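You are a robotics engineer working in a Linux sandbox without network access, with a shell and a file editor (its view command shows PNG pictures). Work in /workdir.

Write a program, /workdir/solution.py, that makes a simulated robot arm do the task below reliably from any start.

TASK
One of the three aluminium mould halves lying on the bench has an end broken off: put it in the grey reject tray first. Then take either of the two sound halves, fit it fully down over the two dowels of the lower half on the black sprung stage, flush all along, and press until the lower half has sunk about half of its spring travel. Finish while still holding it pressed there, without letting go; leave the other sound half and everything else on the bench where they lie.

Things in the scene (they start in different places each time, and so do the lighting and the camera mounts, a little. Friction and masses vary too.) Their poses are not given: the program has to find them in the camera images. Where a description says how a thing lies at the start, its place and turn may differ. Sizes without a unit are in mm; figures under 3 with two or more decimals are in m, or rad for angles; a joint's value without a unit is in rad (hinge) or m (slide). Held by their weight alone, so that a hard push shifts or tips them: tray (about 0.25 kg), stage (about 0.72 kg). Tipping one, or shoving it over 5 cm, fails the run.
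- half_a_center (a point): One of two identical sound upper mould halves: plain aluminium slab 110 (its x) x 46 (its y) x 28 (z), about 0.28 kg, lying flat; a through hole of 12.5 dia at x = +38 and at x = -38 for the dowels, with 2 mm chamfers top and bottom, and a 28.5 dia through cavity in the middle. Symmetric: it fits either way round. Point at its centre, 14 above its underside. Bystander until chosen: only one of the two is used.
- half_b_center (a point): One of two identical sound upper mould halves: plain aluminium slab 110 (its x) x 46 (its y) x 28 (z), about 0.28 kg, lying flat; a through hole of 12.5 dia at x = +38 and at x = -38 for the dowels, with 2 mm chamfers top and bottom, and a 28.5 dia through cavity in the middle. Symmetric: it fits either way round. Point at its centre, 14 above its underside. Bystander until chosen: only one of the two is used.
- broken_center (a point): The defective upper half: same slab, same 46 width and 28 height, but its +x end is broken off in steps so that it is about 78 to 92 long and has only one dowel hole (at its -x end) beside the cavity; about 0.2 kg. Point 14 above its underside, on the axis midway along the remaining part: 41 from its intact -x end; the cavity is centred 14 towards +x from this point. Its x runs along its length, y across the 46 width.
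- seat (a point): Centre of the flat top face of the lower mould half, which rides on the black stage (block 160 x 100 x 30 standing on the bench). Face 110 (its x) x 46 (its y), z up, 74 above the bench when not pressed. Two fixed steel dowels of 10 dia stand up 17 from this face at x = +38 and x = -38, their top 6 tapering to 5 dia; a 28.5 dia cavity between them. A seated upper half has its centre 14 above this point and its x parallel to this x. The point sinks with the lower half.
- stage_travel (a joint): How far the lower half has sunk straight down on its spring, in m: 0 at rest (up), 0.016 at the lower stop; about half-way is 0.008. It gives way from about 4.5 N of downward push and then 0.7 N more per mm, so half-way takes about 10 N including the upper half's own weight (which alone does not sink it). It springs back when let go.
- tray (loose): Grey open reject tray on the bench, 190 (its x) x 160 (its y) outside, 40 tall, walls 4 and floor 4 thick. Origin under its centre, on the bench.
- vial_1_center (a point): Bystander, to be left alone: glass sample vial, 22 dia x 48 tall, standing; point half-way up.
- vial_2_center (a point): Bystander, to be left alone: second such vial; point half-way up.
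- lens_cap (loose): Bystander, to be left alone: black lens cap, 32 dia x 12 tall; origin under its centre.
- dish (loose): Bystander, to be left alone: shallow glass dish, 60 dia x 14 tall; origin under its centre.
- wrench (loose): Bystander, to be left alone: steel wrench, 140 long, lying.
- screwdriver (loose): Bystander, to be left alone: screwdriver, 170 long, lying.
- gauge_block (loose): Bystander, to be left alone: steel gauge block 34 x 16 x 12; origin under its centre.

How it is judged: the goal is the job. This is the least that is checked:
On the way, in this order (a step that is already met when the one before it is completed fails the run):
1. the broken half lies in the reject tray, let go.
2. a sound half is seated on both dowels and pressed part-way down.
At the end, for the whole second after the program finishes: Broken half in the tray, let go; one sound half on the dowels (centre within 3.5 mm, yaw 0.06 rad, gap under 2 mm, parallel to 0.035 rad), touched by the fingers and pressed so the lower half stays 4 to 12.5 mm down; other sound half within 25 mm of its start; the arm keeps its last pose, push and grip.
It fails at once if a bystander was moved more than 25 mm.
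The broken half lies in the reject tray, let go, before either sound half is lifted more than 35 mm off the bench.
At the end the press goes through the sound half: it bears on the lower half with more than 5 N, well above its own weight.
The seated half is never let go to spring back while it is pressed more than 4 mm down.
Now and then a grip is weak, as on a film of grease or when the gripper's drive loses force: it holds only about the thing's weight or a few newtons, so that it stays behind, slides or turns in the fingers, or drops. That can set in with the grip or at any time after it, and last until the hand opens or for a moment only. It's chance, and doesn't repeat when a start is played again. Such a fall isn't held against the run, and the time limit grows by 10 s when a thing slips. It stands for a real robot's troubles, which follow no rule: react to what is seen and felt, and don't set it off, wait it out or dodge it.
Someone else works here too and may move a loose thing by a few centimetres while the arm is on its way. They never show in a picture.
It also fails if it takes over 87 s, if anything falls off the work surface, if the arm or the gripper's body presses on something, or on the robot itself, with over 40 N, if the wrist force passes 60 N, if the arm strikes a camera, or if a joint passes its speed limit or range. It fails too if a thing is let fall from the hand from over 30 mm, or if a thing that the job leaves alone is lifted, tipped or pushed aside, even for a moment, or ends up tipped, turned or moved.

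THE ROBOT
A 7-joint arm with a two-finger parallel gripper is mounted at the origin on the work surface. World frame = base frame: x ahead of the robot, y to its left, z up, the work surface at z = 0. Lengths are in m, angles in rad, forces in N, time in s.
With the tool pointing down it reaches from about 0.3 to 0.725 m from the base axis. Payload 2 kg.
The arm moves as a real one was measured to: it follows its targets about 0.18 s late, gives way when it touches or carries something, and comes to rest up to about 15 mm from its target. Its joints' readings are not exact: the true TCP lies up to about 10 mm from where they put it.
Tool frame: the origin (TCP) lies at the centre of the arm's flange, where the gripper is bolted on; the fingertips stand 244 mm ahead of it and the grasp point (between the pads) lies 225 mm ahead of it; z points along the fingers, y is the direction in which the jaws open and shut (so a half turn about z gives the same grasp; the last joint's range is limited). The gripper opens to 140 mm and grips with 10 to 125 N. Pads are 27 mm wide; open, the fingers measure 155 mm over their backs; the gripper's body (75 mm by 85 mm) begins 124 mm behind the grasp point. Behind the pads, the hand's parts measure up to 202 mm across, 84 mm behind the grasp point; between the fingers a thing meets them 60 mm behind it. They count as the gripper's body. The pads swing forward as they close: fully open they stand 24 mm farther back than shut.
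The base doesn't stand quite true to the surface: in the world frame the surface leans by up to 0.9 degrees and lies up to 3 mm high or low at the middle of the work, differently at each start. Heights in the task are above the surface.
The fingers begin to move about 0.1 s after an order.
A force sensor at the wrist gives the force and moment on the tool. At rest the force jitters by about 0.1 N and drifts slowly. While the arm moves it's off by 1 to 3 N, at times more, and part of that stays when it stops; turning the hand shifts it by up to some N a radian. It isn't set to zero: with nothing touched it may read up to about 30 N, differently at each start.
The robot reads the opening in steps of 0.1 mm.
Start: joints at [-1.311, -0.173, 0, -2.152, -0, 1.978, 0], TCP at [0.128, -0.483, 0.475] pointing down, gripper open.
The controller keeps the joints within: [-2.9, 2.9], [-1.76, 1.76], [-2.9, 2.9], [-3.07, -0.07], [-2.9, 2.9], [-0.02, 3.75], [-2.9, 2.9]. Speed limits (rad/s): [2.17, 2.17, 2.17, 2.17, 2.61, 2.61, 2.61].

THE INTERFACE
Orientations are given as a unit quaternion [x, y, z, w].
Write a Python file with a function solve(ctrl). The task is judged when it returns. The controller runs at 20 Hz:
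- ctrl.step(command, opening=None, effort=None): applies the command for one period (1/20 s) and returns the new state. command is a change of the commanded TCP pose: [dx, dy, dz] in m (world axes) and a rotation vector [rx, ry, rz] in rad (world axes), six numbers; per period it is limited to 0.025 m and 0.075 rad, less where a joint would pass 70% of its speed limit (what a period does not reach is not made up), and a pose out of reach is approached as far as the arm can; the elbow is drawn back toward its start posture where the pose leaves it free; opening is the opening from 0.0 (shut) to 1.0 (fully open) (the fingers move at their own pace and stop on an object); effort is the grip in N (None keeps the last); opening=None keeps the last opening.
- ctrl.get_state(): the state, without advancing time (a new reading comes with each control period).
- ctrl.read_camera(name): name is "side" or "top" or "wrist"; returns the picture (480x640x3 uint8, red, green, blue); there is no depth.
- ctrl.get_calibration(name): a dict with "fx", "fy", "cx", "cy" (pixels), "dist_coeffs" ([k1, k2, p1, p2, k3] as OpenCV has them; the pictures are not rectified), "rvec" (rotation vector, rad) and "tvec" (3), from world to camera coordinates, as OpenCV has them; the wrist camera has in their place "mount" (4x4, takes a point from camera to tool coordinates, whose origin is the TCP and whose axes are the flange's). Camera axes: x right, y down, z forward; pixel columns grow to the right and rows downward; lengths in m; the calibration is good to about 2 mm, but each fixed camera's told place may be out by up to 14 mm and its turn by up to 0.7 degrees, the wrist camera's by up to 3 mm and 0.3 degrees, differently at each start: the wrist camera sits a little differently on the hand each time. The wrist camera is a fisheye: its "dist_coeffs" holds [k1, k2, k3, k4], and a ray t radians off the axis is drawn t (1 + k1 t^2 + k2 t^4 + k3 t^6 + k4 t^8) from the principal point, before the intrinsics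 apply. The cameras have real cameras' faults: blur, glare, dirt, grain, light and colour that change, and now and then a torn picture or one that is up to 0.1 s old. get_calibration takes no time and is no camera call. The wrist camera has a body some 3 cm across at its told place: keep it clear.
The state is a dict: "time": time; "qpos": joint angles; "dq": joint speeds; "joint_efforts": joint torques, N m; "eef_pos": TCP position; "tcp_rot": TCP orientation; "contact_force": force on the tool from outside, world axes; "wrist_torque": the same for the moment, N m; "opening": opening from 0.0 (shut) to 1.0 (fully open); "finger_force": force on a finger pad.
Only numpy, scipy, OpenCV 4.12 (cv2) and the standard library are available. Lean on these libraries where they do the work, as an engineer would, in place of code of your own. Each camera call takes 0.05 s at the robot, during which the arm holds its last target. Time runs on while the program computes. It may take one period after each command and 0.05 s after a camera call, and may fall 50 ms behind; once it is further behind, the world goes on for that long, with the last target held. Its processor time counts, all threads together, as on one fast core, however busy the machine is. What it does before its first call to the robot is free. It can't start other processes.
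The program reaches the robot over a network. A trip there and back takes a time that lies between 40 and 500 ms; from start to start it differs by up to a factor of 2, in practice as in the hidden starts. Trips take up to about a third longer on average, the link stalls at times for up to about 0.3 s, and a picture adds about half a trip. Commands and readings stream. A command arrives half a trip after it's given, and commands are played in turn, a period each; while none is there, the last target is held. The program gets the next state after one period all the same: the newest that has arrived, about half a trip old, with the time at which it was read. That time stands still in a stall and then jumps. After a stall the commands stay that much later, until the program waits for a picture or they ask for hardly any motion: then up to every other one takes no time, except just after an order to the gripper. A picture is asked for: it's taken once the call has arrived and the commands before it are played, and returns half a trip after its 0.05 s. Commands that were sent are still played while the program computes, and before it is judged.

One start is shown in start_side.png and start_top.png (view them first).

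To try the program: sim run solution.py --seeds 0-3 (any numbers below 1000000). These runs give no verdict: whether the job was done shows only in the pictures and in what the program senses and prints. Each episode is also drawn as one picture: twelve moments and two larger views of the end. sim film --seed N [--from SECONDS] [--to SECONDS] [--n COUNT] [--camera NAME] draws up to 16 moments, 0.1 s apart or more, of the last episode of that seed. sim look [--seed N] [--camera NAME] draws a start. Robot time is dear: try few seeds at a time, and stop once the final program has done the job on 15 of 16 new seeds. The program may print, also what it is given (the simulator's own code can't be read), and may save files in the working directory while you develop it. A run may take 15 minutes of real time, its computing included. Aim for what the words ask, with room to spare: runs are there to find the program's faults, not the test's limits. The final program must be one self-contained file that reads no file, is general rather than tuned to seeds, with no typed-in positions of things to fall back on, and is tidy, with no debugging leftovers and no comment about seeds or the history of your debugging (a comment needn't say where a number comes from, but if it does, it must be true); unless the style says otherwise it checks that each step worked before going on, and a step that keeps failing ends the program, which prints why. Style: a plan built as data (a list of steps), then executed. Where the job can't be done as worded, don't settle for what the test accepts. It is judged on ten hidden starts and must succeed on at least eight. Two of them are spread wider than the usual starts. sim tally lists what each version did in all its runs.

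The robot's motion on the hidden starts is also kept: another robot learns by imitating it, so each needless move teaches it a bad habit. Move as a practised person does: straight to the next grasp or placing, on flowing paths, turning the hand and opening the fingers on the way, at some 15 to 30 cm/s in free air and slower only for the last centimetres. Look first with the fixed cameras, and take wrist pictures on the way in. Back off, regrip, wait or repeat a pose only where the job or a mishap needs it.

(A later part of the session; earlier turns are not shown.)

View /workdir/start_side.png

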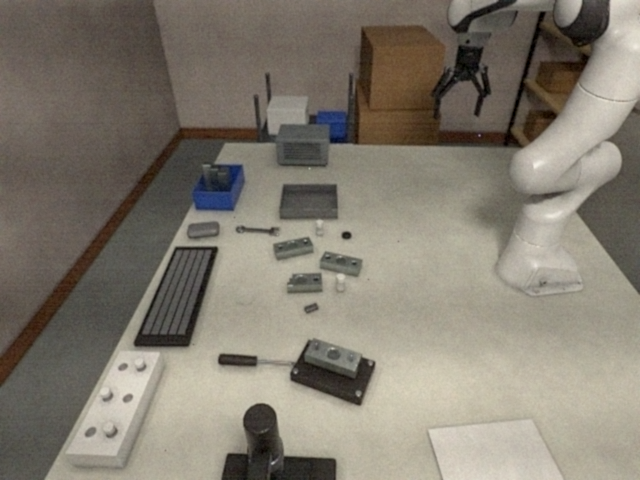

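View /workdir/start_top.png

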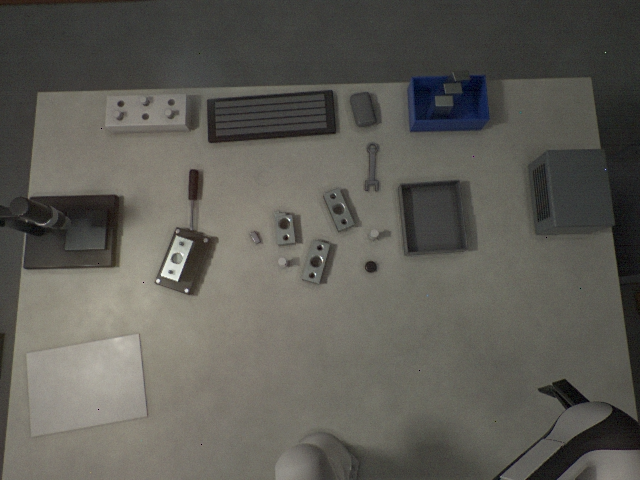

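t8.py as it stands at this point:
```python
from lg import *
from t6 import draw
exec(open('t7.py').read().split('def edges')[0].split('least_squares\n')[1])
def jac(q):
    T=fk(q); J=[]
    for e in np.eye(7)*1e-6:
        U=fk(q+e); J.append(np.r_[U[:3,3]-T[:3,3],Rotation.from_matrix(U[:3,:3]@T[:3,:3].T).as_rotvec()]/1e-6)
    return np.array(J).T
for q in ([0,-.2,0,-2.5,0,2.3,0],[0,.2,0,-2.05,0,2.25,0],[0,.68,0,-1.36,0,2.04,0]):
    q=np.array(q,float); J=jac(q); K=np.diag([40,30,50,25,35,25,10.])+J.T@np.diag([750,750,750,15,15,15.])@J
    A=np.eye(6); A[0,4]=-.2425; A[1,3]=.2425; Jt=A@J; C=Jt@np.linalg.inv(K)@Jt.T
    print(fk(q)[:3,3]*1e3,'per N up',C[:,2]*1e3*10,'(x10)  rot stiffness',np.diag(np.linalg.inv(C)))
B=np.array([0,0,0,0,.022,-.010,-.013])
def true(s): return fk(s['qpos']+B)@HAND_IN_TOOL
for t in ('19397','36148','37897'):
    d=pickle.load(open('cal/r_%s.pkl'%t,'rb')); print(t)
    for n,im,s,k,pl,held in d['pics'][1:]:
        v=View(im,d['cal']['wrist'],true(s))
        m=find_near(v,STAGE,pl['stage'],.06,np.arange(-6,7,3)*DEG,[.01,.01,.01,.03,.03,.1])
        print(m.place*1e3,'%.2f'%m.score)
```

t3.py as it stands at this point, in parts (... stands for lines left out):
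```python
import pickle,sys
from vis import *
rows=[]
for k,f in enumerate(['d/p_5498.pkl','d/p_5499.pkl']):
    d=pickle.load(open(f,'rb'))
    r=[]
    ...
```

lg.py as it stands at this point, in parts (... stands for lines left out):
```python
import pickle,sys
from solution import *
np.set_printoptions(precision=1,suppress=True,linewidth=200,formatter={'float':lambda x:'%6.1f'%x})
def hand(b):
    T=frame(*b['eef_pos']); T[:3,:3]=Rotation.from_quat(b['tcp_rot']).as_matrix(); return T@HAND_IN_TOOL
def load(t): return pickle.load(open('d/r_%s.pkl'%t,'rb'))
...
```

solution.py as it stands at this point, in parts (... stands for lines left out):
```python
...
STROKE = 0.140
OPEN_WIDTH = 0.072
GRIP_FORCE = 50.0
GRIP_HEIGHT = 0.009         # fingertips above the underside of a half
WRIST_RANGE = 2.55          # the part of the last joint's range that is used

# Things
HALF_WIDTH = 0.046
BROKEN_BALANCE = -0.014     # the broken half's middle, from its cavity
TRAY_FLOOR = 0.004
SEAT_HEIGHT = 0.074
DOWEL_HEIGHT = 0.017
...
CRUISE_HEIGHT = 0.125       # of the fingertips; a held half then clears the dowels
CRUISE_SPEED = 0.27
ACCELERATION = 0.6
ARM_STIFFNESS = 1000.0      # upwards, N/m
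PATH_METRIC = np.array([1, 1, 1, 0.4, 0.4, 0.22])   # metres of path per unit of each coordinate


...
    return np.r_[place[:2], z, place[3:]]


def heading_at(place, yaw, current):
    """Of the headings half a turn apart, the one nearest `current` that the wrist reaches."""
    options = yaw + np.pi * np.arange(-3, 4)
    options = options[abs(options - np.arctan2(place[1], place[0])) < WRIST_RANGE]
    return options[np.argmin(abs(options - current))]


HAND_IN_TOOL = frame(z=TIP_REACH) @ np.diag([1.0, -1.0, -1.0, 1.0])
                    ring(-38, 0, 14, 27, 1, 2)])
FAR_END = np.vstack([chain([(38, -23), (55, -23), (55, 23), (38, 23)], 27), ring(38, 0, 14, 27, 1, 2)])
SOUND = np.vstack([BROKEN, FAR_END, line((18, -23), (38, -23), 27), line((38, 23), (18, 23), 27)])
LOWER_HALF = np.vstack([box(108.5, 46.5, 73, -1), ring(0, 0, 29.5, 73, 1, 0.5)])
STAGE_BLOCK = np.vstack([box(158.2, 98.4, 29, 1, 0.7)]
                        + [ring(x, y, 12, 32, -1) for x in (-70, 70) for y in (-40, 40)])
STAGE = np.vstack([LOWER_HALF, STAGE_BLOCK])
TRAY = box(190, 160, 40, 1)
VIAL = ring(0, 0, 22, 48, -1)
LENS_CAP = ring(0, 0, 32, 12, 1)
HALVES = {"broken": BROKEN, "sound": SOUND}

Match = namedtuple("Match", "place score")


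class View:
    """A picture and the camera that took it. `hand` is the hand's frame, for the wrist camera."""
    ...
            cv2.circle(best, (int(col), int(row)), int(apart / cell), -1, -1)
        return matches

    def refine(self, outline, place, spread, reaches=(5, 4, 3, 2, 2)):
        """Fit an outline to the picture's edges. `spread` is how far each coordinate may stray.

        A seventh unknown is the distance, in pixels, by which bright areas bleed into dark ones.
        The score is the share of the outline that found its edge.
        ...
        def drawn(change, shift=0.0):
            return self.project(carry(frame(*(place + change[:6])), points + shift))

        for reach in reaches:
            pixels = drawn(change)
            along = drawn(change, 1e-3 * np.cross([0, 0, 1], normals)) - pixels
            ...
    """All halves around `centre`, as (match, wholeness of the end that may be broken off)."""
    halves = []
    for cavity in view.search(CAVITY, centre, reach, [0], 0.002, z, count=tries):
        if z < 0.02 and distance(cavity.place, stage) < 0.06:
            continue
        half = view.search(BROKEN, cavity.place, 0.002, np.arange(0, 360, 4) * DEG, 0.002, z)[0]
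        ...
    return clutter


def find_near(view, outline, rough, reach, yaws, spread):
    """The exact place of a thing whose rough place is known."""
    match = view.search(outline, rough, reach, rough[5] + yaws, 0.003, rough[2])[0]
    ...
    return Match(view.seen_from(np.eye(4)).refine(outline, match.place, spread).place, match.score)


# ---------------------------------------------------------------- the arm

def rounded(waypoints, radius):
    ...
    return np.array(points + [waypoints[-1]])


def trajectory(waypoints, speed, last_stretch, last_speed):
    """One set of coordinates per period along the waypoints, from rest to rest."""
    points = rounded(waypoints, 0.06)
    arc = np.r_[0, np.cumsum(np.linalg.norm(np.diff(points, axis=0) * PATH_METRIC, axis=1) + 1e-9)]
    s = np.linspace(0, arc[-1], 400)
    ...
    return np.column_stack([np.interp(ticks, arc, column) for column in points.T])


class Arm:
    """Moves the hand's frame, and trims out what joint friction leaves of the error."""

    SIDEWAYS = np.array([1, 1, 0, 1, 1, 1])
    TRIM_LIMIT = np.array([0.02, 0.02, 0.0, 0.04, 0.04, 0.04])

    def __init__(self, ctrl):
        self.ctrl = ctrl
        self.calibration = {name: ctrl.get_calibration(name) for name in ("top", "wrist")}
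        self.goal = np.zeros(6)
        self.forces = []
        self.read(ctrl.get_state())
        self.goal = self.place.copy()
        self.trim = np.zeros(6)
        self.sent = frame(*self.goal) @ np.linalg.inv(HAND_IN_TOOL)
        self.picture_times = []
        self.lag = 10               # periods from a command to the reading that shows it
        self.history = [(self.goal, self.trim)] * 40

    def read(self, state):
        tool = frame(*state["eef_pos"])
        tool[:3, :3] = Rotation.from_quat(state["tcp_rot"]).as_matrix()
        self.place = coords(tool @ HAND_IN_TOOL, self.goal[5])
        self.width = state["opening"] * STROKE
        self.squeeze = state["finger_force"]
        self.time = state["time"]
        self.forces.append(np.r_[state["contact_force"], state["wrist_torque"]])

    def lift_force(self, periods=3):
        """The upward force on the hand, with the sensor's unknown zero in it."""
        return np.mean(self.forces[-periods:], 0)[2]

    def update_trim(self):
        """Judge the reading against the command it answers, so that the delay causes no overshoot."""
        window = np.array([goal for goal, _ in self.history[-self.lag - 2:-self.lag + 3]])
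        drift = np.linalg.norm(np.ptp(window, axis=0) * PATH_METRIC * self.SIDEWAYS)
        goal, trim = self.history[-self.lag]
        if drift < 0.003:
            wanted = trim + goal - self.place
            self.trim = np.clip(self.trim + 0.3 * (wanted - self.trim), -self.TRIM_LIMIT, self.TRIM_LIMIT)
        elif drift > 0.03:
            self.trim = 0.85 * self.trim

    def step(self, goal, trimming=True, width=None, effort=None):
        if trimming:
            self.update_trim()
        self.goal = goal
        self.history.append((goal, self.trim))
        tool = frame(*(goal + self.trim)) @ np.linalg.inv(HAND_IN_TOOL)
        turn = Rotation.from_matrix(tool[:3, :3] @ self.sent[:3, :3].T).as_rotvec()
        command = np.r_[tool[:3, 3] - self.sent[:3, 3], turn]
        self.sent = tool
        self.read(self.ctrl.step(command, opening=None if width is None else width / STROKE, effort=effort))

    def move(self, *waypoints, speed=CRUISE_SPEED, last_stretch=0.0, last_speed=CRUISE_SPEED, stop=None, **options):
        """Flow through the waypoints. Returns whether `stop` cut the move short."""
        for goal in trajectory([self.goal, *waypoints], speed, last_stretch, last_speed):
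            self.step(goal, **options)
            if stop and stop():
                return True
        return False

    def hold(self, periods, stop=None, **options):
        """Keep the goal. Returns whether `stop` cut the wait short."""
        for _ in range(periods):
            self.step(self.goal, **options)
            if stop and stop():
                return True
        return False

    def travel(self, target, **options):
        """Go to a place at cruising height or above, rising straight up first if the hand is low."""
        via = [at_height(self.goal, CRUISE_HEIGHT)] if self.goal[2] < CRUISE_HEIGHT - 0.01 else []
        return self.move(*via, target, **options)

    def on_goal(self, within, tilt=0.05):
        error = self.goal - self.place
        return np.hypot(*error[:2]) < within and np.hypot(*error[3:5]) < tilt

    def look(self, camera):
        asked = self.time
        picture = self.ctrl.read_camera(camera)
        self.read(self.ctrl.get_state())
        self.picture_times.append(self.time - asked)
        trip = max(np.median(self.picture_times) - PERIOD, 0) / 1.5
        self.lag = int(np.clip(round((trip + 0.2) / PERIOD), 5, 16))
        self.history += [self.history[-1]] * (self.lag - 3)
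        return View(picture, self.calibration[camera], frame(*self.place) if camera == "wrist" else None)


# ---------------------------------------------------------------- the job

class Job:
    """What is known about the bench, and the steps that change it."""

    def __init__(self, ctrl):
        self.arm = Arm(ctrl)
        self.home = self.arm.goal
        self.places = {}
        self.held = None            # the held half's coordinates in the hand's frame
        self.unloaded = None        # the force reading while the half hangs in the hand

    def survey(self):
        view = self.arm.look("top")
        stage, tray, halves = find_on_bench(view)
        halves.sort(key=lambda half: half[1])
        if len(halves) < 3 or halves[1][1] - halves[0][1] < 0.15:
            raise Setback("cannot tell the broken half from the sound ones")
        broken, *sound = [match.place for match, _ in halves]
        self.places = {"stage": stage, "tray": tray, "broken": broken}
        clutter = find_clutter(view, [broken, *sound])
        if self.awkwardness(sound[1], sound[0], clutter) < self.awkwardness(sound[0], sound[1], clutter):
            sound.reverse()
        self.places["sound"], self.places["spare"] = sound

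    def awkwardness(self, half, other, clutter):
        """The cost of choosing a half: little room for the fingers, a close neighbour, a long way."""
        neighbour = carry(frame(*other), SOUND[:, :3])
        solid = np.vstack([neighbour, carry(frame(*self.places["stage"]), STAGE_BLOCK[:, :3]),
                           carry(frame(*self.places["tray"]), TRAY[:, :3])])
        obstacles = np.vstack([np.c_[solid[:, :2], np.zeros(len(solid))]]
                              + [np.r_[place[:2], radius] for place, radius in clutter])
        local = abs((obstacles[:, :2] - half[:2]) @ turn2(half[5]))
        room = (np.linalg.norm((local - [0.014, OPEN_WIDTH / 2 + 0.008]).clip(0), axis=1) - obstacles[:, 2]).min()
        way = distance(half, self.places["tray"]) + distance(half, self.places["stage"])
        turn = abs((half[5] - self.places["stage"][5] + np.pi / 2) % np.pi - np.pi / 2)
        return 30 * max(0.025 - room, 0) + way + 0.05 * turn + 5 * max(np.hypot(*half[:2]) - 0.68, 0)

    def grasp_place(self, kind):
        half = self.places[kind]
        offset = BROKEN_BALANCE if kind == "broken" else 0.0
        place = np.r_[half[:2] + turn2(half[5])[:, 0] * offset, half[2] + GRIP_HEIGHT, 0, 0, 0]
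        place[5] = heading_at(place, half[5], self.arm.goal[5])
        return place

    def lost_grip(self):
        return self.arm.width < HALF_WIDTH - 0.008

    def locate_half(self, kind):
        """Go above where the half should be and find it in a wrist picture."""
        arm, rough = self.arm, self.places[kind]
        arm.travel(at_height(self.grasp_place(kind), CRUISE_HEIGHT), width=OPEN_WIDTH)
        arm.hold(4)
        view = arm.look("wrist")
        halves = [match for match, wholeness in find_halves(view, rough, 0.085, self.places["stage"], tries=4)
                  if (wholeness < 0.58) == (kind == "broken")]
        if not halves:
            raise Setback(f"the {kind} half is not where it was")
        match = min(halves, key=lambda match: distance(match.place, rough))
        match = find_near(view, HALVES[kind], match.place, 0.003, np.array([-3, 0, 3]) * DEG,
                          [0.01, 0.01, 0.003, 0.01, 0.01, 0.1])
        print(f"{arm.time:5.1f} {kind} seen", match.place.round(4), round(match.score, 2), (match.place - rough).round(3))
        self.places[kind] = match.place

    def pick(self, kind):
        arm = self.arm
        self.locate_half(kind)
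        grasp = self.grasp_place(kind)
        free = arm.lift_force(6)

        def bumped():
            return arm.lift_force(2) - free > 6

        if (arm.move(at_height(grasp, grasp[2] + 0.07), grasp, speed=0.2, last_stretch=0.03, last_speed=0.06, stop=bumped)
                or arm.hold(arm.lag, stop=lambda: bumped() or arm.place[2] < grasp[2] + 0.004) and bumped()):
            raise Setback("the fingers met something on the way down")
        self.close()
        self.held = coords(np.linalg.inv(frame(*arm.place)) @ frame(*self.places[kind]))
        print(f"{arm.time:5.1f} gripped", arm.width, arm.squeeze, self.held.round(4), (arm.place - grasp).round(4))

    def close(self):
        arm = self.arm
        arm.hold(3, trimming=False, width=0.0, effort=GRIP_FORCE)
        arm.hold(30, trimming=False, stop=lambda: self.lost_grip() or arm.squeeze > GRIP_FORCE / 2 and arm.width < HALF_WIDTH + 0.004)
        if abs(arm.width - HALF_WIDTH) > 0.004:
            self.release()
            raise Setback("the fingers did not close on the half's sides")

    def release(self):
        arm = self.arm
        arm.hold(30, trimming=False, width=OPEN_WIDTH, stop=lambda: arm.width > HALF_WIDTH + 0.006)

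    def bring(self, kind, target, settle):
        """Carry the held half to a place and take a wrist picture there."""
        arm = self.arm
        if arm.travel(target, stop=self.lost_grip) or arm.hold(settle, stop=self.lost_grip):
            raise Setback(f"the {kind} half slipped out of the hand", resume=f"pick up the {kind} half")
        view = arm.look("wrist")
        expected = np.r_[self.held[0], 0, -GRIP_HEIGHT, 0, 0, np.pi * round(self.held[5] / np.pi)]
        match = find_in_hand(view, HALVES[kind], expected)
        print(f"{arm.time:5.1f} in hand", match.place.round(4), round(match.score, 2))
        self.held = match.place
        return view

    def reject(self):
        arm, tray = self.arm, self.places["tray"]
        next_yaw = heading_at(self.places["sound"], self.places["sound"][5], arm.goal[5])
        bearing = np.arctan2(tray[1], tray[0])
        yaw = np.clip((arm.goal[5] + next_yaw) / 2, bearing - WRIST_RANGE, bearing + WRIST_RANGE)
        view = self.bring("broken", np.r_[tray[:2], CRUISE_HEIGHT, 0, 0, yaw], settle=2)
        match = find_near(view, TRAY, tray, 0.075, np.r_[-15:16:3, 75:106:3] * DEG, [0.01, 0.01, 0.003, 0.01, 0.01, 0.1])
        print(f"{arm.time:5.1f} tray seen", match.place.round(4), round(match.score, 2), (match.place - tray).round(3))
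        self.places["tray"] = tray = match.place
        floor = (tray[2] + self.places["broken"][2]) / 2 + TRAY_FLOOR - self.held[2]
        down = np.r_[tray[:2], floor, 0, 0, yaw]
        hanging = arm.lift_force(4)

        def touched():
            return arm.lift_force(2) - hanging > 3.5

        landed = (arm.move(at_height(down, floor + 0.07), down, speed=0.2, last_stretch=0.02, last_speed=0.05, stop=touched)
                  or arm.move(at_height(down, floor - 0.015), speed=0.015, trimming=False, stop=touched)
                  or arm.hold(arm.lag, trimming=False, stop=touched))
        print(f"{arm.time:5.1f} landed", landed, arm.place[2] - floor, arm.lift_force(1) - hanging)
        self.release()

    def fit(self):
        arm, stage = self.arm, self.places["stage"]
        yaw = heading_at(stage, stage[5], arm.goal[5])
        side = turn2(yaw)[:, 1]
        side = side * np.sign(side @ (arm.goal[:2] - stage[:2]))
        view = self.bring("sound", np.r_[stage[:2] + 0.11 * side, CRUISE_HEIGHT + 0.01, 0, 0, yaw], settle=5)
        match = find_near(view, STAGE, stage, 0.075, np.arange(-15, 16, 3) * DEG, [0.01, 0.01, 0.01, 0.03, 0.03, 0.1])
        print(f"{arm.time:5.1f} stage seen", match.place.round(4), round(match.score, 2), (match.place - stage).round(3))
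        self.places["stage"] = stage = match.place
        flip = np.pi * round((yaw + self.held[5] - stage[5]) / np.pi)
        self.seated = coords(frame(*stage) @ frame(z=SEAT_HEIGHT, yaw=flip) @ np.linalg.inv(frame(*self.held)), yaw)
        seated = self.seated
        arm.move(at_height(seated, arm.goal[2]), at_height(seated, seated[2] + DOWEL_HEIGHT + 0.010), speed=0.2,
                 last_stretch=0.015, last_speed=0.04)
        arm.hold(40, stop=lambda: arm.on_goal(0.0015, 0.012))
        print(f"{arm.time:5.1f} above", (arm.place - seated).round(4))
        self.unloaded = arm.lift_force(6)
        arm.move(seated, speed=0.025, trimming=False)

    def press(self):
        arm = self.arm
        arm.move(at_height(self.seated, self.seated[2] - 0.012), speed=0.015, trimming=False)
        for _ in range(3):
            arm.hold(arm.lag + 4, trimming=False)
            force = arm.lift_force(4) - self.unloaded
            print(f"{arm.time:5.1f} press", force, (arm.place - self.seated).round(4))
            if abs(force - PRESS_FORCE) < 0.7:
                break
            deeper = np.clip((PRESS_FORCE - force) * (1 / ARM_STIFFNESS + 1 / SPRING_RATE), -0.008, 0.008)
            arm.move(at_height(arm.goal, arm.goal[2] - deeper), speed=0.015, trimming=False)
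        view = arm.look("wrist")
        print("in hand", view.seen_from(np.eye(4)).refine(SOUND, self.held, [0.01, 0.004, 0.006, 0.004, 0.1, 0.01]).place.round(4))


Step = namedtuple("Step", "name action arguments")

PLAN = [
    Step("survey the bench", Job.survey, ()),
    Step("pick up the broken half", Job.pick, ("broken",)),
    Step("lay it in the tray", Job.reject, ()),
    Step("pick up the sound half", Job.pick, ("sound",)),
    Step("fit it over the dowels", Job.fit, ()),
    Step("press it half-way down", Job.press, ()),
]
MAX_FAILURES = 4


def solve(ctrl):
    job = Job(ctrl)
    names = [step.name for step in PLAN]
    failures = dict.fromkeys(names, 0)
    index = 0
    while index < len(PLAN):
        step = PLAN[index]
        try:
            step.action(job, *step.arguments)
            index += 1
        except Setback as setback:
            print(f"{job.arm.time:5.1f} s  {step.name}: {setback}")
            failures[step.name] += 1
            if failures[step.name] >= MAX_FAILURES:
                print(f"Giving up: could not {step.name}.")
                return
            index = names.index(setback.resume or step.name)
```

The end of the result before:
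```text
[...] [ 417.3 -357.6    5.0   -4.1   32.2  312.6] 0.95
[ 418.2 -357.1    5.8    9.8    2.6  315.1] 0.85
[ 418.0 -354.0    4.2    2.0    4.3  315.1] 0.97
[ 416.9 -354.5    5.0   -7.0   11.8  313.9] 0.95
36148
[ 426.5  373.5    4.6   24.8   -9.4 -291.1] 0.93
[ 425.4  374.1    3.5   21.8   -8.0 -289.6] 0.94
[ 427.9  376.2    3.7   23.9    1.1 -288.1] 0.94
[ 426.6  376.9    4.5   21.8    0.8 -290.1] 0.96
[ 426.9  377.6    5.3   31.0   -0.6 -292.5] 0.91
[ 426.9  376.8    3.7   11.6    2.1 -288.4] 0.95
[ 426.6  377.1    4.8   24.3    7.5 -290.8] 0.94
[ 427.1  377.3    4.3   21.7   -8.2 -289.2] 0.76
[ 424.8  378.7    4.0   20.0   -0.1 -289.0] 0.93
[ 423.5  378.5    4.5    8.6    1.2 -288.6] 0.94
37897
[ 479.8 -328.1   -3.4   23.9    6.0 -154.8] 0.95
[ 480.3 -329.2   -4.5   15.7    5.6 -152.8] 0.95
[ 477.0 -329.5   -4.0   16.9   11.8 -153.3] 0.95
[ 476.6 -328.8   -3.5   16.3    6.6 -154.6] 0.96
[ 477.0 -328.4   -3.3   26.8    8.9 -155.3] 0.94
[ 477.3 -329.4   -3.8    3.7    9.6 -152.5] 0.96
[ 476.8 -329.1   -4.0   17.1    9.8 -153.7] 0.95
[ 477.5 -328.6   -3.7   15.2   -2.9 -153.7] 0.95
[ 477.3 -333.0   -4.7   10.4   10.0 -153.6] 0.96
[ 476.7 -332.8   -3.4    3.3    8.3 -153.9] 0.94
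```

```bash
cd /workdir; python3 - <<'E'
s=open('solution.py').read()
def rep(a,b):
    global s
    assert a in s,a
    s=s.replace(a,b)
rep('''GRIP_HEIGHT = 0.009         # fingertips above the underside of a half
WRIST_RANGE = 2.55          # the part of the last joint's range that is used
''','''GRIP_HEIGHT = {"broken": 0.007, "sound": 0.009}     # fingertips above the half's underside
WRIST_RANGE = 2.3           # the part of the last joint's range that is planned with
WRIST_OFFSETS = np.array([0.022, -0.010, -0.013])   # joints 5 to 7, true angle less reading
''')
rep('''HALF_WIDTH = 0.046
''','''HALF_WIDTH = 0.046
WEIGHT = {"broken": 2.0, "sound": 2.75}
''')
rep('''ARM_STIFFNESS = 1000.0      # upwards, N/m
''','''ARM_STIFFNESS = 850.0       # against an upward push, N/m
OUTWARD_GIVE, PITCH_GIVE = 0.00048, -0.0015         # what else a newton of that push does, m and rad
''')
rep('''def heading_at(place, yaw, current):
    """Of the headings half a turn apart, the one nearest `current` that the wrist reaches."""
    options = yaw + np.pi * np.arange(-3, 4)
    options = options[abs(options - np.arctan2(place[1], place[0])) < WRIST_RANGE]
    return options[np.argmin(abs(options - current))]
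''','''def bearing(place):
    return np.arctan2(place[1], place[0])


def heading_at(place, current, limit=WRIST_RANGE):
    """Of the headings along a thing, the one nearest `current` that the wrist reaches there."""
    options = place[5] + np.pi * np.arange(-4, 5)
    options = options[abs(options - bearing(place)) < limit]
    return options[np.argmin(abs(options - current))]


def wrist_chain(q):
    """From the forearm to the flange, for joints 5 to 7."""
    return (frame(yaw=q[0]) @ frame(rx=np.pi / 2, yaw=q[1]) @ frame(x=0.088, rx=np.pi / 2, yaw=q[2])
            @ frame(z=0.107))
''')
rep('''box(108.5, 46.5, 73, -1), ring(0, 0, 29.5, 73, 1, 0.5)''','''box(108.2, 46.4, 74, -1), ring(0, 0, 29.5, 73, 1, 0.5)''')
rep('''ring(0, 0, 29.5, 73, 1, 0.5)''','''ring(0, 0, 29.5, 74, 1, 0.5)''')
rep('box(158.2, 98.4, 29, 1, 0.7)','box(158.6, 98.7, 28, 1, 0.7)')
rep('ring(x, y, 12, 32, -1)','ring(x, y, 12, 31, -1)')
rep('''HALVES = {"broken": BROKEN, "sound": SOUND}
''','''HALVES = {"broken": BROKEN, "sound": SOUND}
FOOT = {"broken": chain([(18, 23), (-55, 23), (-55, -23), (18, -23)], 0), "sound": box(110, 46, 0)}
# In the hand, the pads hide the middle of the sides and anything may show through the holes.
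HELD = SOUND[(abs(SOUND[:, 0]) > 0.018) | (abs(SOUND[:, 1]) < 0.022)] * [1, 1, 1, 1, 1, 0, 1]
''')
rep('''    def refine(self, outline, place, spread, reaches=(5, 4, 3, 2, 2)):
        """Fit an outline to the picture's edges. `spread` is how far each coordinate may stray.
''','''    def facing(self, outline, place):
        """The edge points whose side of the thing is plainly turned to the camera."""
        camera = np.linalg.inv(self.to_camera @ frame(*place))[:2, 3]
        return outline[((camera - outline[:, :2]) * outline[:, 3:5]).sum(1) > 0.012]

    def refine(self, outline, place, spread):
        """Fit an outline to the picture's edges. `spread` is how far each coordinate may stray.
''')
rep('for reach in reaches:','for reach in (5, 4, 3, 2, 2):')
rep('if z < 0.02 and distance','if z < SEAT_HEIGHT and distance')
a=s.index('def find_near('); b=s.index('# ---------------------------------------------------------------- the arm')
s=s[:a]+'''def find_near(view, outline, rough, reach, yaws, spread, foot=None):
    """The exact place of a thing whose rough place is known."""
    match = view.search(outline, rough, reach, rough[5] + yaws, 0.003, rough[2])[0]
    fine = best_of(view.search(outline, match.place, 0.006, match.place[5] + np.arange(-2, 3) * DEG, 0.0015,
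                               rough[2] + dz)[0] for dz in (-0.007, 0.0, 0.007))
    if foot is not None:
        outline = np.vstack([outline, view.facing(foot, fine.place)])
    return Match(view.refine(outline, fine.place, spread).place, fine.score)


def find_in_hand(view, expected):
    """The held sound half in the hand's frame. It can only slide between the pads and turn about their axis."""
    def placed(pitch):
        pivot = frame(ry=pitch)
        tilted = view.seen_from(np.linalg.inv(pivot))
        match = best_of(tilted.search(HELD, expected, (0.03, 0.004), np.array([-1, 0, 1]) * DEG, 0.0015,
                                      expected[2] + dz)[0] for dz in (-0.012, -0.006, 0.0, 0.006, 0.012))
        return Match(coords(pivot @ frame(*match.place)), match.score)

    match = placed(expected[4])
    if match.score < 0.45:
        match = best_of([match, placed(expected[4] - 0.2), placed(expected[4] + 0.2)])
    own = view.seen_from(np.eye(4))
    outline = np.vstack([HELD, own.facing(FOOT["sound"], match.place)])
    return Match(own.refine(outline, match.place, [0.01, 0.004, 0.006, 0.004, 0.05, 0.01]).place, match.score)


'''+s[b:]
rep('''def trajectory(waypoints, speed, last_stretch, last_speed):
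    """One set of coordinates per period along the waypoints, from rest to rest."""
    points = rounded(waypoints, 0.06)''','''def trajectory(waypoints, speed=CRUISE_SPEED, blend=0.06, last_stretch=0.0, last_speed=CRUISE_SPEED):
    """One set of coordinates per period along the waypoints, from rest to rest."""
    points = rounded(waypoints, blend)''')
a=s.index('class Arm:')
s=s[:a]+'''class Arm:
    """Moves the hand's frame, allowing for the arm's give under load and for its joints' friction."""

    SIDEWAYS = np.array([1, 1, 0, 1, 1, 1])
    TRIM_LIMIT = np.array([0.015, 0.015, 0.0, 0.04, 0.04, 0.03])

    def __init__(self, ctrl):
        self.ctrl = ctrl
        self.calibration = {name: ctrl.get_calibration(name) for name in ("top", "wrist")}
        self.goal = np.zeros(6)
        self.wrenches = []
        self.read(ctrl.get_state())
        self.goal = self.place.copy()
        self.trim = np.zeros(6)
        self.load = 0.0             # the upward force the hand is expected to bear
        self.sent = frame(*(self.goal - self.misreading)) @ np.linalg.inv(HAND_IN_TOOL)
        self.picture_times = []
        self.lag = 10               # periods from a command to the reading that shows it
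        self.history = [(self.goal, self.trim)] * 40

    def read(self, state):
        tool = frame(*state["eef_pos"])
        tool[:3, :3] = Rotation.from_quat(state["tcp_rot"]).as_matrix()
        wrist = np.array(state["qpos"][4:])
        true_tool = tool @ np.linalg.inv(wrist_chain(wrist)) @ wrist_chain(wrist + WRIST_OFFSETS)
        self.place = coords(true_tool @ HAND_IN_TOOL, self.goal[5])
        self.misreading = self.place - coords(tool @ HAND_IN_TOOL, self.place[5])
        self.width = state["opening"] * STROKE
        self.squeeze = state["finger_force"]
        self.time = state["time"]
        self.wrenches.append(np.r_[state["contact_force"], state["wrist_torque"]])

    def wrench(self, periods):
        """The mean force and moment at the flange, with the sensor's unknown zero in them."""
        return np.mean(self.wrenches[-periods:], 0)

    def update_trim(self, learn):
        """Judge the reading against the command it answers, so that the delay causes no overshoot."""
        window = np.array([goal for goal, _ in self.history[-self.lag - 2:-self.lag + 3]])
        drift = np.linalg.norm(np.ptp(window, axis=0) * PATH_METRIC * self.SIDEWAYS)
        goal, trim = self.history[-self.lag]
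        if learn and drift < 0.003:
            wanted = trim + goal - self.place
            self.trim = np.clip(self.trim + 0.25 * (wanted - self.trim), -self.TRIM_LIMIT, self.TRIM_LIMIT)
        elif drift > 0.02:
            self.trim = 0.85 * self.trim

    def step(self, goal, trimming=False, width=None, effort=None):
        self.update_trim(trimming)
        self.goal = goal
        self.history.append((goal, self.trim))
        outward, across = turn2(bearing(goal)).T
        give = self.load * np.r_[OUTWARD_GIVE * outward, 0, PITCH_GIVE * across, 0]
        tool = frame(*(goal + self.trim - give - self.misreading)) @ np.linalg.inv(HAND_IN_TOOL)
        turn = Rotation.from_matrix(tool[:3, :3] @ self.sent[:3, :3].T).as_rotvec()
        command = np.r_[tool[:3, 3] - self.sent[:3, 3], turn]
        self.sent = tool
        self.read(self.ctrl.step(command, opening=None if width is None else width / STROKE, effort=effort))

    def follow(self, goals, stop=None, **options):
        """Play the goals, a period each. Returns whether `stop` cut that short."""
        for goal in goals:
            self.step(goal, **options)
            if stop and stop():
                return True
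        return False

    def hold(self, periods, **options):
        return self.follow([self.goal] * periods, **options)

    def shift_height(self, z, speed, **options):
        return self.follow(trajectory([self.goal, at_height(self.goal, z)], speed), **options)

    def travel(self, target, **options):
        """Go to a place at cruising height or above, rising straight up first if the hand is low."""
        via = [] if self.goal[2] > CRUISE_HEIGHT - 0.002 else [
            at_height(self.goal, max(CRUISE_HEIGHT, self.goal[2] + 0.06))]
        return self.follow(trajectory([self.goal, *via, target]), **options)

    def descend(self, target, last_stretch, last_speed, **options):
        """Line up over a place while still high, then come straight down on it, slowly at the end."""
        over = at_height(target, max(self.goal[2] - 0.02, target[2] + last_stretch))
        path = trajectory([self.goal, over, target], 0.18, 0.02, last_stretch, last_speed)
        return self.follow(path, trimming=True, **options)

    def on_goal(self, within, tilt=0.05):
        error = self.goal - self.place
        return np.hypot(*error[:2]) < within and np.hypot(*error[3:5]) < tilt

    def look(self, camera):
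        asked = self.time
        picture = self.ctrl.read_camera(camera)
        self.read(self.ctrl.get_state())
        self.picture_times.append(self.time - asked)
        trip = max(np.median(self.picture_times) - PERIOD, 0) / 1.5
        self.lag = int(np.clip(round((trip + 0.2) / PERIOD), 5, 16))
        self.history += [self.history[-1]] * (self.lag - 3)
        return View(picture, self.calibration[camera], frame(*self.place) if camera == "wrist" else None)


# ---------------------------------------------------------------- the job

def awkwardness(half, other, places, clutter):
    """The cost of choosing a sound half: little room for the fingers, a long way, a long reach."""
    solid = np.vstack([carry(frame(*place), outline[:, :3])[:, :2] for place, outline
                       in ((other, SOUND), (places["stage"], STAGE_BLOCK), (places["tray"], TRAY))])
    obstacles = np.vstack([np.c_[solid, np.zeros(len(solid))]]
                          + [np.r_[place[:2], radius] for place, radius in clutter])
    local = abs((obstacles[:, :2] - half[:2]) @ turn2(half[5]))
    room = (np.linalg.norm((local - [0.014, OPEN_WIDTH / 2 + 0.008]).clip(0), axis=1) - obstacles[:, 2]).min()
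    way = distance(half, places["tray"]) + distance(half, places["stage"])
    turn = abs((half[5] - places["stage"][5] + np.pi / 2) % np.pi - np.pi / 2)
    return 30 * max(0.025 - room, 0) + way + 0.05 * turn + 5 * max(np.hypot(*half[:2]) - 0.68, 0)


def spring_travel(force):
    return max(force - SPRING_PRELOAD, 0) / SPRING_RATE


class Job:
    """What is known about the bench, and the steps that change it."""

    def __init__(self, ctrl):
        self.arm = Arm(ctrl)
        self.home = self.arm.goal
        self.places = {}
        self.dropped = set()        # halves that fell from the hand, and so may lie on something
        self.top_errors = []        # what the wrist camera has added to the top camera's places
        self.gripped_at = None      # the hand's place when it closed on the half it holds
        self.held = None            # that half's coordinates in the hand's frame
        self.seated = None          # the hand's place when the half just lies on the lower half
        self.hanging = None         # the wrist sensor's reading with the half's weight on it

    # -- finding

    def survey(self):
        view = self.arm.look("top")
        stage, tray, halves = find_on_bench(view)
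        halves.sort(key=lambda half: half[1])
        if len(halves) < 3 or halves[1][1] - halves[0][1] < 0.15:
            raise Setback("cannot tell the broken half from the sound ones")
        broken, sound, spare = [match.place for match, _ in halves]
        self.places = {"stage": stage, "tray": tray, "broken": broken}
        clutter = find_clutter(view, [broken, sound, spare])
        if awkwardness(spare, sound, self.places, clutter) < awkwardness(sound, spare, self.places, clutter):
            sound, spare = spare, sound
        self.places.update(sound=sound, spare=spare)

    def sighted(self, name, place):
        self.top_errors.append(place[:2] - self.places[name][:2])
        self.places[name] = place

    def grasp_place(self, kind, limit=WRIST_RANGE):
        half = self.places[kind]
        middle = half[:2] + turn2(half[5])[:, 0] * (BROKEN_BALANCE if kind == "broken" else 0.0)
        return np.r_[middle, half[2] + GRIP_HEIGHT[kind], 0, 0, heading_at(half, self.arm.goal[5], limit)]

    def recognise(self, kind, view, reach):
        """The half of this kind near its last known place, or None."""
        rough, stage = self.places[kind], self.places["stage"]
        others = [self.places[name] for name in ("broken", "sound", "spare") if name != kind]
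        levels = (0.0, 0.015, 0.03, SEAT_HEIGHT, SEAT_HEIGHT + 0.013) if kind in self.dropped else (0.0,)
        found = [match for z in levels for match, wholeness in find_halves(view, rough, reach, stage, z, tries=5)
                 if (wholeness < 0.62 if kind == "broken" else wholeness > 0.5)
                 and min(distance(match.place, other) for other in others) > 0.04]
        return max(found, key=lambda match: match.score - distance(match.place, rough), default=None)

    def look_from_above(self, kind, height, reach):
        arm = self.arm
        arm.travel(at_height(self.grasp_place(kind), height), width=OPEN_WIDTH)
        arm.hold(4)
        view = arm.look("wrist")
        return view, self.recognise(kind, view, reach)

    def search_widely(self, kind):
        """Look from higher up and, failing that, with the top camera and the arm out of its way."""
        _, match = self.look_from_above(kind, 2 * CRUISE_HEIGHT, 0.18)
        if match is None:
            self.arm.travel(self.home)
            match = self.recognise(kind, self.arm.look("top"), 0.25)
        if match is None:
            raise Setback(f"cannot find the {kind} half")
        self.places[kind] = match.place

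    def locate_half(self, kind):
        near_stage = kind in self.dropped and distance(self.places[kind], self.places["stage"]) < 0.12
        height = CRUISE_HEIGHT + (0.06 if near_stage else 0.0)
        view, match = self.look_from_above(kind, height, 0.085)
        if match is not None and distance(match.place, self.places[kind]) > 0.06:
            self.places[kind] = match.place
            view, match = self.look_from_above(kind, height, 0.04)
        if match is None:
            self.search_widely(kind)
            raise Setback(f"the {kind} half was not where it was expected")
        lying_flat = match.place[2] == 0
        tilt = 0.005 if lying_flat else 0.2
        place = find_near(view, HALVES[kind], match.place, 0.003, np.array([-3, 0, 3]) * DEG,
                          [0.01, 0.01, 0.005, tilt, tilt, 0.1], FOOT[kind]).place
        print(f"{self.arm.time:5.1f} {kind} seen", place.round(4), round(match.score, 2), (place - self.places[kind]).round(3))
        if lying_flat:
            place[2] *= 0.6     # its apparent size gives its height little better than the bench's nominal level does
        self.sighted(kind, place)
        return view

    def locate_tray(self, view):
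        match = find_near(view, TRAY, self.places["tray"] * [1, 1, 0, 0, 0, 1], 0.075, np.r_[-15:16:3, 75:106:3] * DEG,
                          [0.01, 0.01, 0.003, 0.01, 0.01, 0.1])
        print(f"{self.arm.time:5.1f} tray seen", match.place.round(4), round(match.score, 2), (match.place - self.places["tray"]).round(3))
        if match.score < 0.3:
            raise Setback("cannot see the tray")
        self.sighted("tray", match.place)

    def lies_in_tray(self, view):
        half = self.places["broken"]
        if distance(half, self.places["tray"]) > 0.11 or half[2] > 0.012:
            return False
        self.locate_tray(view)
        corners = carry(np.linalg.inv(frame(*self.places["tray"])) @ frame(*half), BROKEN[:, :3])
        return bool((abs(corners[:, :2]) < TRAY[:, :2].max(0) + 0.005).all())

    # -- gripping

    def lost_grip(self):
        return self.arm.width < HALF_WIDTH - 0.01

    def close(self):
        arm = self.arm
        for _ in range(3):
            arm.hold(3, width=0.0, effort=GRIP_FORCE)
            arm.hold(30, stop=lambda: arm.width < HALF_WIDTH + 0.002 or arm.squeeze > GRIP_FORCE / 2)
            firm = arm.hold(8, stop=lambda: arm.squeeze > GRIP_FORCE / 2)
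            across_sides = abs(arm.width - HALF_WIDTH) < 0.005
            if firm and across_sides:
                self.gripped_at = arm.place
                return
            self.release()
            if not across_sides:
                break
        raise Setback("the fingers did not get a firm hold of the half's sides")

    def release(self):
        arm = self.arm
        arm.load = 0.0
        if not arm.hold(30, width=OPEN_WIDTH, stop=lambda: arm.width > HALF_WIDTH + 0.008):
            raise Setback("the fingers did not open")

    def check_grip(self, kind):
        if self.lost_grip():
            arm = self.arm
            arm.load = 0.0
            self.dropped.add(kind)
            self.places[kind] = arm.place * [1, 1, 0, 0, 0, 1]
            raise Setback(f"the {kind} half slipped out of the hand", resume=f"pick up the {kind} half")

    def bring(self, kind, target, settle):
        """Carry the held half to a place and take a wrist picture there."""
        arm = self.arm
        arm.load = -WEIGHT[kind]
        if not arm.travel(target, stop=self.lost_grip):
            arm.hold(settle, stop=self.lost_grip)
        self.check_grip(kind)
        return arm.look("wrist")

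    def lower_onto(self, kind, target):
        """Lower the held half until it rests on something. Returns how far above the target that is."""
        arm = self.arm
        hanging = arm.wrench(2)[2]

        def halt(force):
            return lambda: arm.wrench(2)[2] - hanging > force or self.lost_grip()

        resting = halt(WEIGHT[kind] + 0.5)
        if not (arm.descend(at_height(target, target[2] - 0.001), 0.02, 0.05, stop=halt(8))
                or arm.hold(arm.lag, stop=resting)):
            arm.shift_height(target[2] - 0.012, 0.02, stop=resting)
        self.check_grip(kind)
        print(f"{arm.time:5.1f} landed", round(arm.place[2] - target[2], 4), round(arm.wrench(1)[2] - hanging, 1))
        return arm.place[2] - target[2]

    # -- the steps

    def pick(self, kind):
        arm = self.arm
        view = self.locate_half(kind)
        if kind == "broken" and kind in self.dropped and self.lies_in_tray(view):
            raise Setback("it has fallen into the tray", resume="pick up the sound half")
        grasp = self.grasp_place(kind, limit=WRIST_RANGE + 0.45)
        free = arm.wrench(2)[2]

        def bumped():
            return arm.wrench(2)[2] - free > 6

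        def arrived():
            return arm.place[2] < grasp[2] + 0.004 and arm.on_goal(0.003)

        if not arm.descend(grasp, 0.035, 0.055, stop=bumped):
            arm.hold(arm.lag + 6, trimming=True, stop=lambda: bumped() or arrived())
        if bumped():
            if arm.place[2] > grasp[2] + 0.012:
                raise Setback("the fingers met something on the way down")
            arm.shift_height(arm.place[2] + 0.005, 0.05)
        self.close()
        half = np.r_[self.places[kind][:5], heading_at(self.places[kind], arm.place[5], np.inf)]
        self.held = coords(np.linalg.inv(frame(*arm.place)) @ frame(*half)) * [1, 0, 1, 0, 1, 0]
        print(f"{arm.time:5.1f} gripped", round(arm.width, 4), round(arm.squeeze), self.held.round(4), (arm.place - grasp).round(4))

    def reject(self):
        arm, tray = self.arm, self.places["tray"]
        yaw = (arm.goal[5] + heading_at(self.places["sound"], arm.goal[5])) / 2
        yaw = np.clip(yaw, bearing(tray) - WRIST_RANGE, bearing(tray) + WRIST_RANGE)
        self.locate_tray(self.bring("broken", np.r_[tray[:2], CRUISE_HEIGHT, 0, 0, yaw], settle=2))
        bench = self.places["broken"][2] if self.places["broken"][2] < 0.01 else 0.0
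        down = np.r_[self.places["tray"][:2], bench + TRAY_FLOOR - self.held[2], 0, 0, yaw]
        if self.lower_onto("broken", down) > 0.024:
            raise Setback("it came to rest above the tray's floor")
        self.release()
        self.places["broken"] = down * [1, 1, 0, 0, 0, 1]

    def put_back(self):
        """Lay the sound half down where it was taken, to take it afresh."""
        self.arm.travel(at_height(self.gripped_at * [1, 1, 1, 0, 0, 1], CRUISE_HEIGHT + 0.02))
        self.lower_onto("sound", self.gripped_at * [1, 1, 1, 0, 0, 1])
        self.release()
        raise Setback("the half has shifted too far in the fingers", resume="pick up the sound half")

    def line_up(self):
        """Stop a little past the stage, so that the camera sees it beside the held half, and aim."""
        arm, stage = self.arm, self.places["stage"]
        yaw = heading_at(stage, arm.goal[5])
        if not stage[3:5].any():
            stage = stage + np.r_[np.median(self.top_errors, 0), 0, 0, 0, 0]
        vantage = np.r_[stage[:2] + 0.05 * turn2(yaw)[:, 0], CRUISE_HEIGHT + 0.015, 0, 0, yaw]
        view = self.bring("sound", vantage, settle=5)
        seen = find_near(view, STAGE, stage * [1, 1, 0, 0, 0, 1], 0.07, np.arange(-15, 16, 3) * DEG,
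                         [0.01, 0.01, 0.01, 0.012, 0.012, 0.1])
        print(f"{arm.time:5.1f} stage seen", seen.place.round(4), round(seen.score, 2), (seen.place - stage).round(3))
        if seen.score < 0.4:
            raise Setback("cannot see the stage")
        self.places["stage"] = stage = seen.place
        if distance(stage, vantage - np.r_[0.05 * turn2(yaw)[:, 0], 0, 0, 0, 0]) > 0.028:
            raise Setback("the stage was not where it was expected")

        held = find_in_hand(view, self.held)
        # When it was gripped, the half lay as level as the stage does.
        level = np.r_[self.gripped_at[:3], stage[3:5], self.gripped_at[5]]
        pitch = coords(np.linalg.inv(frame(*self.gripped_at)) @ frame(*level))[4]
        print(f"{arm.time:5.1f} in hand", held.place.round(4), round(held.score, 2), round(pitch, 4))
        self.check_grip("sound")
        if held.score < 0.35 or abs(held.place[4]) > 0.25 or held.place[2] < -0.022:
            self.put_back()
        self.held = held.place
        if abs(self.held[4] - pitch) < 0.05:
            self.held[4] = pitch
        on_seat = frame(*stage) @ frame(z=SEAT_HEIGHT, yaw=heading_at(stage, yaw, np.inf) - stage[5])
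        self.seated = coords(on_seat @ np.linalg.inv(frame(*self.held)), yaw)

    def fit(self):
        """Come down to just above the dowels, and go on only once the hand is where it should be."""
        arm = self.arm
        self.line_up()
        tips = self.seated[2] + DOWEL_HEIGHT
        if not arm.descend(at_height(self.seated, tips + 0.008), 0.018, 0.018, stop=self.lost_grip):
            arm.hold(60, trimming=True, stop=lambda: arm.on_goal(0.002, 0.015) or self.lost_grip())
        print(f"{arm.time:5.1f} above", (arm.place - self.seated).round(4))
        self.hanging = arm.wrench(8)
        arm.shift_height(tips - 0.008, 0.022, trimming=True, stop=self.lost_grip)
        self.check_grip("sound")
        print(f"{arm.time:5.1f} entering", (arm.place - self.seated).round(4))

    def contact(self, periods):
        """The force on the held half from the lower half, and its moment about the half's centre."""
        wrench = self.arm.wrench(periods) - self.hanging
        lever = frame(*self.arm.place)[:3, :3] @ (self.held[:3] - [0, 0, TIP_REACH])
        return wrench[:3], wrench[3:] - np.cross(lever, wrench[:3])

    def first_touch(self, periods):
        """Where the half met the spring, above the seat, going by the hand's height and the force."""
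        return self.arm.place[2] + spring_travel(self.contact(periods)[0][2]) - self.seated[2]

    def bear_down(self):
        """Push until the spring is half-way down, yielding sideways and in tilt so the faces come flush."""
        arm = self.arm
        stiffness = 1 / (1 / ARM_STIFFNESS + 1 / SPRING_RATE)
        steady = 0
        for _ in range(160):
            force, moment = self.contact(3)
            self.check_grip("sound")
            if self.first_touch(3) < -0.008:
                return "slipping"
            if force[2] > PRESS_FORCE - 2.5 and self.first_touch(3) > 0.009:
                return "caught"
            on_its_way = arm.history[-arm.lag - 2][0][2] - arm.goal[2]
            missing = (PRESS_FORCE - force[2]) / stiffness - on_its_way
            change = np.r_[0, 0, -np.clip(4 * missing, -0.01, 0.018), 0, 0, 0]
            if force[2] > 2.5:
                change[:2] = 0.001 * force[:2]
                change[3:5] = 0.05 * moment[:2]
                arm.load += 0.3 * (force[2] - WEIGHT["sound"] - arm.load)
            arm.step(arm.goal + PERIOD * change)
            force, moment = self.contact(6)
            centre = turn2(-arm.goal[5]) @ [-moment[1], moment[0]] / max(force[2], 1)
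            flush = (abs(centre) < [0.03, 0.016]).all()
            steady = steady + 1 if abs(force[2] - PRESS_FORCE) < 0.8 and abs(missing) < 0.002 and flush else 0
            if steady >= 3:
                return "pressed"
        return "unsettled"

    def ease_off(self):
        """Let the lower half rise gently to its rest."""
        arm = self.arm
        force = self.contact(3)[0][2]
        arm.load = 0.0
        arm.shift_height(arm.place[2] + spring_travel(force) + 0.002, 0.03)
        arm.hold(arm.lag + 2)

    def regrip(self):
        """Take a fresh hold of the half where it lies on the lower half."""
        arm = self.arm
        self.ease_off()
        self.release()
        underside = self.seated[2] + self.held[2]
        self.held[2] = -GRIP_HEIGHT["sound"] - 0.002
        self.seated[2] = underside - self.held[2]
        arm.shift_height(self.seated[2], 0.05)
        arm.hold(arm.lag + 2)
        self.hanging = arm.wrench(3) - [0, 0, WEIGHT["sound"], 0, 0, 0]
        self.close()

    def press(self):
        arm = self.arm
        outcome = self.bear_down()
        force, moment = self.contact(6)
        print(f"{arm.time:5.1f} {outcome}", force.round(1), moment.round(2), round(self.first_touch(6), 4), (arm.place - self.seated).round(4))
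        if outcome == "pressed":
            view = arm.look("wrist")
            held = find_in_hand(view, self.held).place
            stage = self.places["stage"]
            block = view.refine(STAGE_BLOCK, view.search(STAGE_BLOCK, stage, 0.015, [stage[5]], 0.001, stage[2])[0].place
                                + stage * [0, 0, 0, 1, 1, 0], [0.01, 0.01, 0.003, 0.001, 0.001, 0.03]).place
            on_stage = coords(np.linalg.inv(frame(*block)) @ view.hand @ frame(*held))
            print("in hand", held.round(4), "on stage", on_stage.round(4), "block moved", (block - stage).round(4))
            if np.hypot(*on_stage[:2]) > 0.005:
                outcome = "caught"
            elif held[2] > -0.003 or abs(self.contact(1)[0][2] - PRESS_FORCE) > 2:
                outcome = "slipping"
        if outcome == "slipping":
            self.regrip()
            raise Setback("the half slid in the fingers")
        if outcome != "pressed":
            self.ease_off()
            raise Setback("the half did not settle over the dowels", resume="fit it over the dowels")


'''+s[s.index('Step = namedtuple'):]
open('solution.py','w').write(s)
E
sed -i 's/^def hand(b):/def hand(b):\n    w=b["qpos"][4:]; return hand0(b)@np.linalg.inv(HAND_IN_TOOL)@np.linalg.inv(wrist_chain(w))@wrist_chain(w+WRIST_OFFSETS)@HAND_IN_TOOL\ndef hand0(b):/' lg.py
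cat >> t8.py <<'E'
print(abs(true(s)-hand(s)).max())
E
OMP_NUM_THREADS=1 python3 t8.py | tail -23
cat > t9.py <<'E'
from lg import *
for t in ('20144',):
  d=load(t)
  for n,im,s,k,pl,held in d['pics'][-2:]:
    m=find_in_hand(View(im,d['cal']['wrist'],hand(s)),np.array([0,0,-.012,0,0,0])); print(m.place*1e3,m.score)
for f in ['d/p_5498.pkl','d/p_5499.pkl']:
    d=pickle.load(open(f,'rb')); st,tr,hs=d['scene']
    for j in (1,2,6,7,9,10):
        tag,im,a,b=d['pics'][j]; v=View(im,d['cal']['wrist'],hand(b))
        P,M={'broken':(hs[0][0],BROKEN),'sound':(hs[1][0],SOUND),'stage':(st[0],STAGE)}[tag]
        m=find_near(v,M,np.r_[P[:3],0,0,P[3]],.06,np.r_[-15:16:3]*DEG,[.01,.01,.005,.005,.005,.1],FOOT.get(tag)); print(tag,m.place*1e3)
E
OMP_NUM_THREADS=1 python3 t9.py
```

```text
36148
[ 426.4  373.1    4.5   17.4   -6.3 -291.0] 0.93
[ 425.3  374.0    3.5   18.1   -3.0 -290.0] 0.93
[ 427.9  376.0    3.8   19.7    0.3 -288.1] 0.92
[ 426.7  376.8    4.6   17.9   -0.1 -289.8] 0.95
[ 426.8  377.1    5.1   21.4    0.6 -291.7] 0.91
[ 426.9  377.0    3.8   16.9    0.7 -288.6] 0.95
[ 426.8  377.0    4.6   20.3    2.2 -290.7] 0.91
[ 426.9  377.2    4.2   19.3   -3.1 -289.5] 0.76
[ 424.8  378.7    4.1   19.3   -0.7 -288.8] 0.92
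[ 423.6  378.7    4.6   13.4   -1.2 -288.6] 0.95
37897
[ 479.8 -328.4   -3.5   16.4    6.3 -154.9] 0.94
[ 480.2 -329.3   -4.4   13.4    7.1 -152.9] 0.94
[ 477.2 -329.7   -4.0   12.5    8.0 -153.0] 0.95
[ 476.6 -329.0   -3.5   13.2    4.6 -154.5] 0.95
[ 477.0 -328.8   -3.4   17.6    8.4 -155.1] 0.93
[ 477.4 -329.1   -3.9    8.7    5.4 -153.1] 0.94
[ 477.1 -329.3   -4.4   13.3    2.8 -153.6] 0.93
[ 477.3 -328.7   -3.7   13.0    1.6 -153.6] 0.95
[ 477.4 -333.0   -4.5   11.0    6.7 -153.6] 0.94
[ 476.9 -332.6   -3.5    8.2    4.4 -154.0] 0.95
3.3994690446681464e-05
[   2.7    0.2  -11.9   -0.1  -21.7   11.8] 0.6436460018157959
[   1.5    0.4   -9.7   -0.3    5.9   10.5] 0.6501210927963257
broken [ 711.6  103.7    6.2   -0.4    0.2  554.1]
broken [ 711.8  104.4    6.4   -0.5    0.1  561.5]
stage [ 411.3 -388.8    3.8    3.3    3.5  207.2]
stage [ 411.8 -388.8    3.5    0.5    1.6  207.0]
sound [ 587.1    1.2    4.9    0.0   -0.1 1796.0]
sound [ 587.5    1.9    4.8    0.4    0.2 1795.2]
broken [ 570.6    7.9   13.3    0.4    0.1 4722.6]
broken [ 571.6    2.9    0.4    1.2    0.2 4718.6]
stage [ 417.7 -357.6    4.1    0.3    7.3  314.5]
stage [ 418.3 -357.5    4.4   -0.6    7.1  314.9]
sound [ 457.2   86.7    0.4   -0.3    0.5 2968.3]
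sound [ 458.0   85.8    0.3   -0.4   -0.0 2963.0]
```

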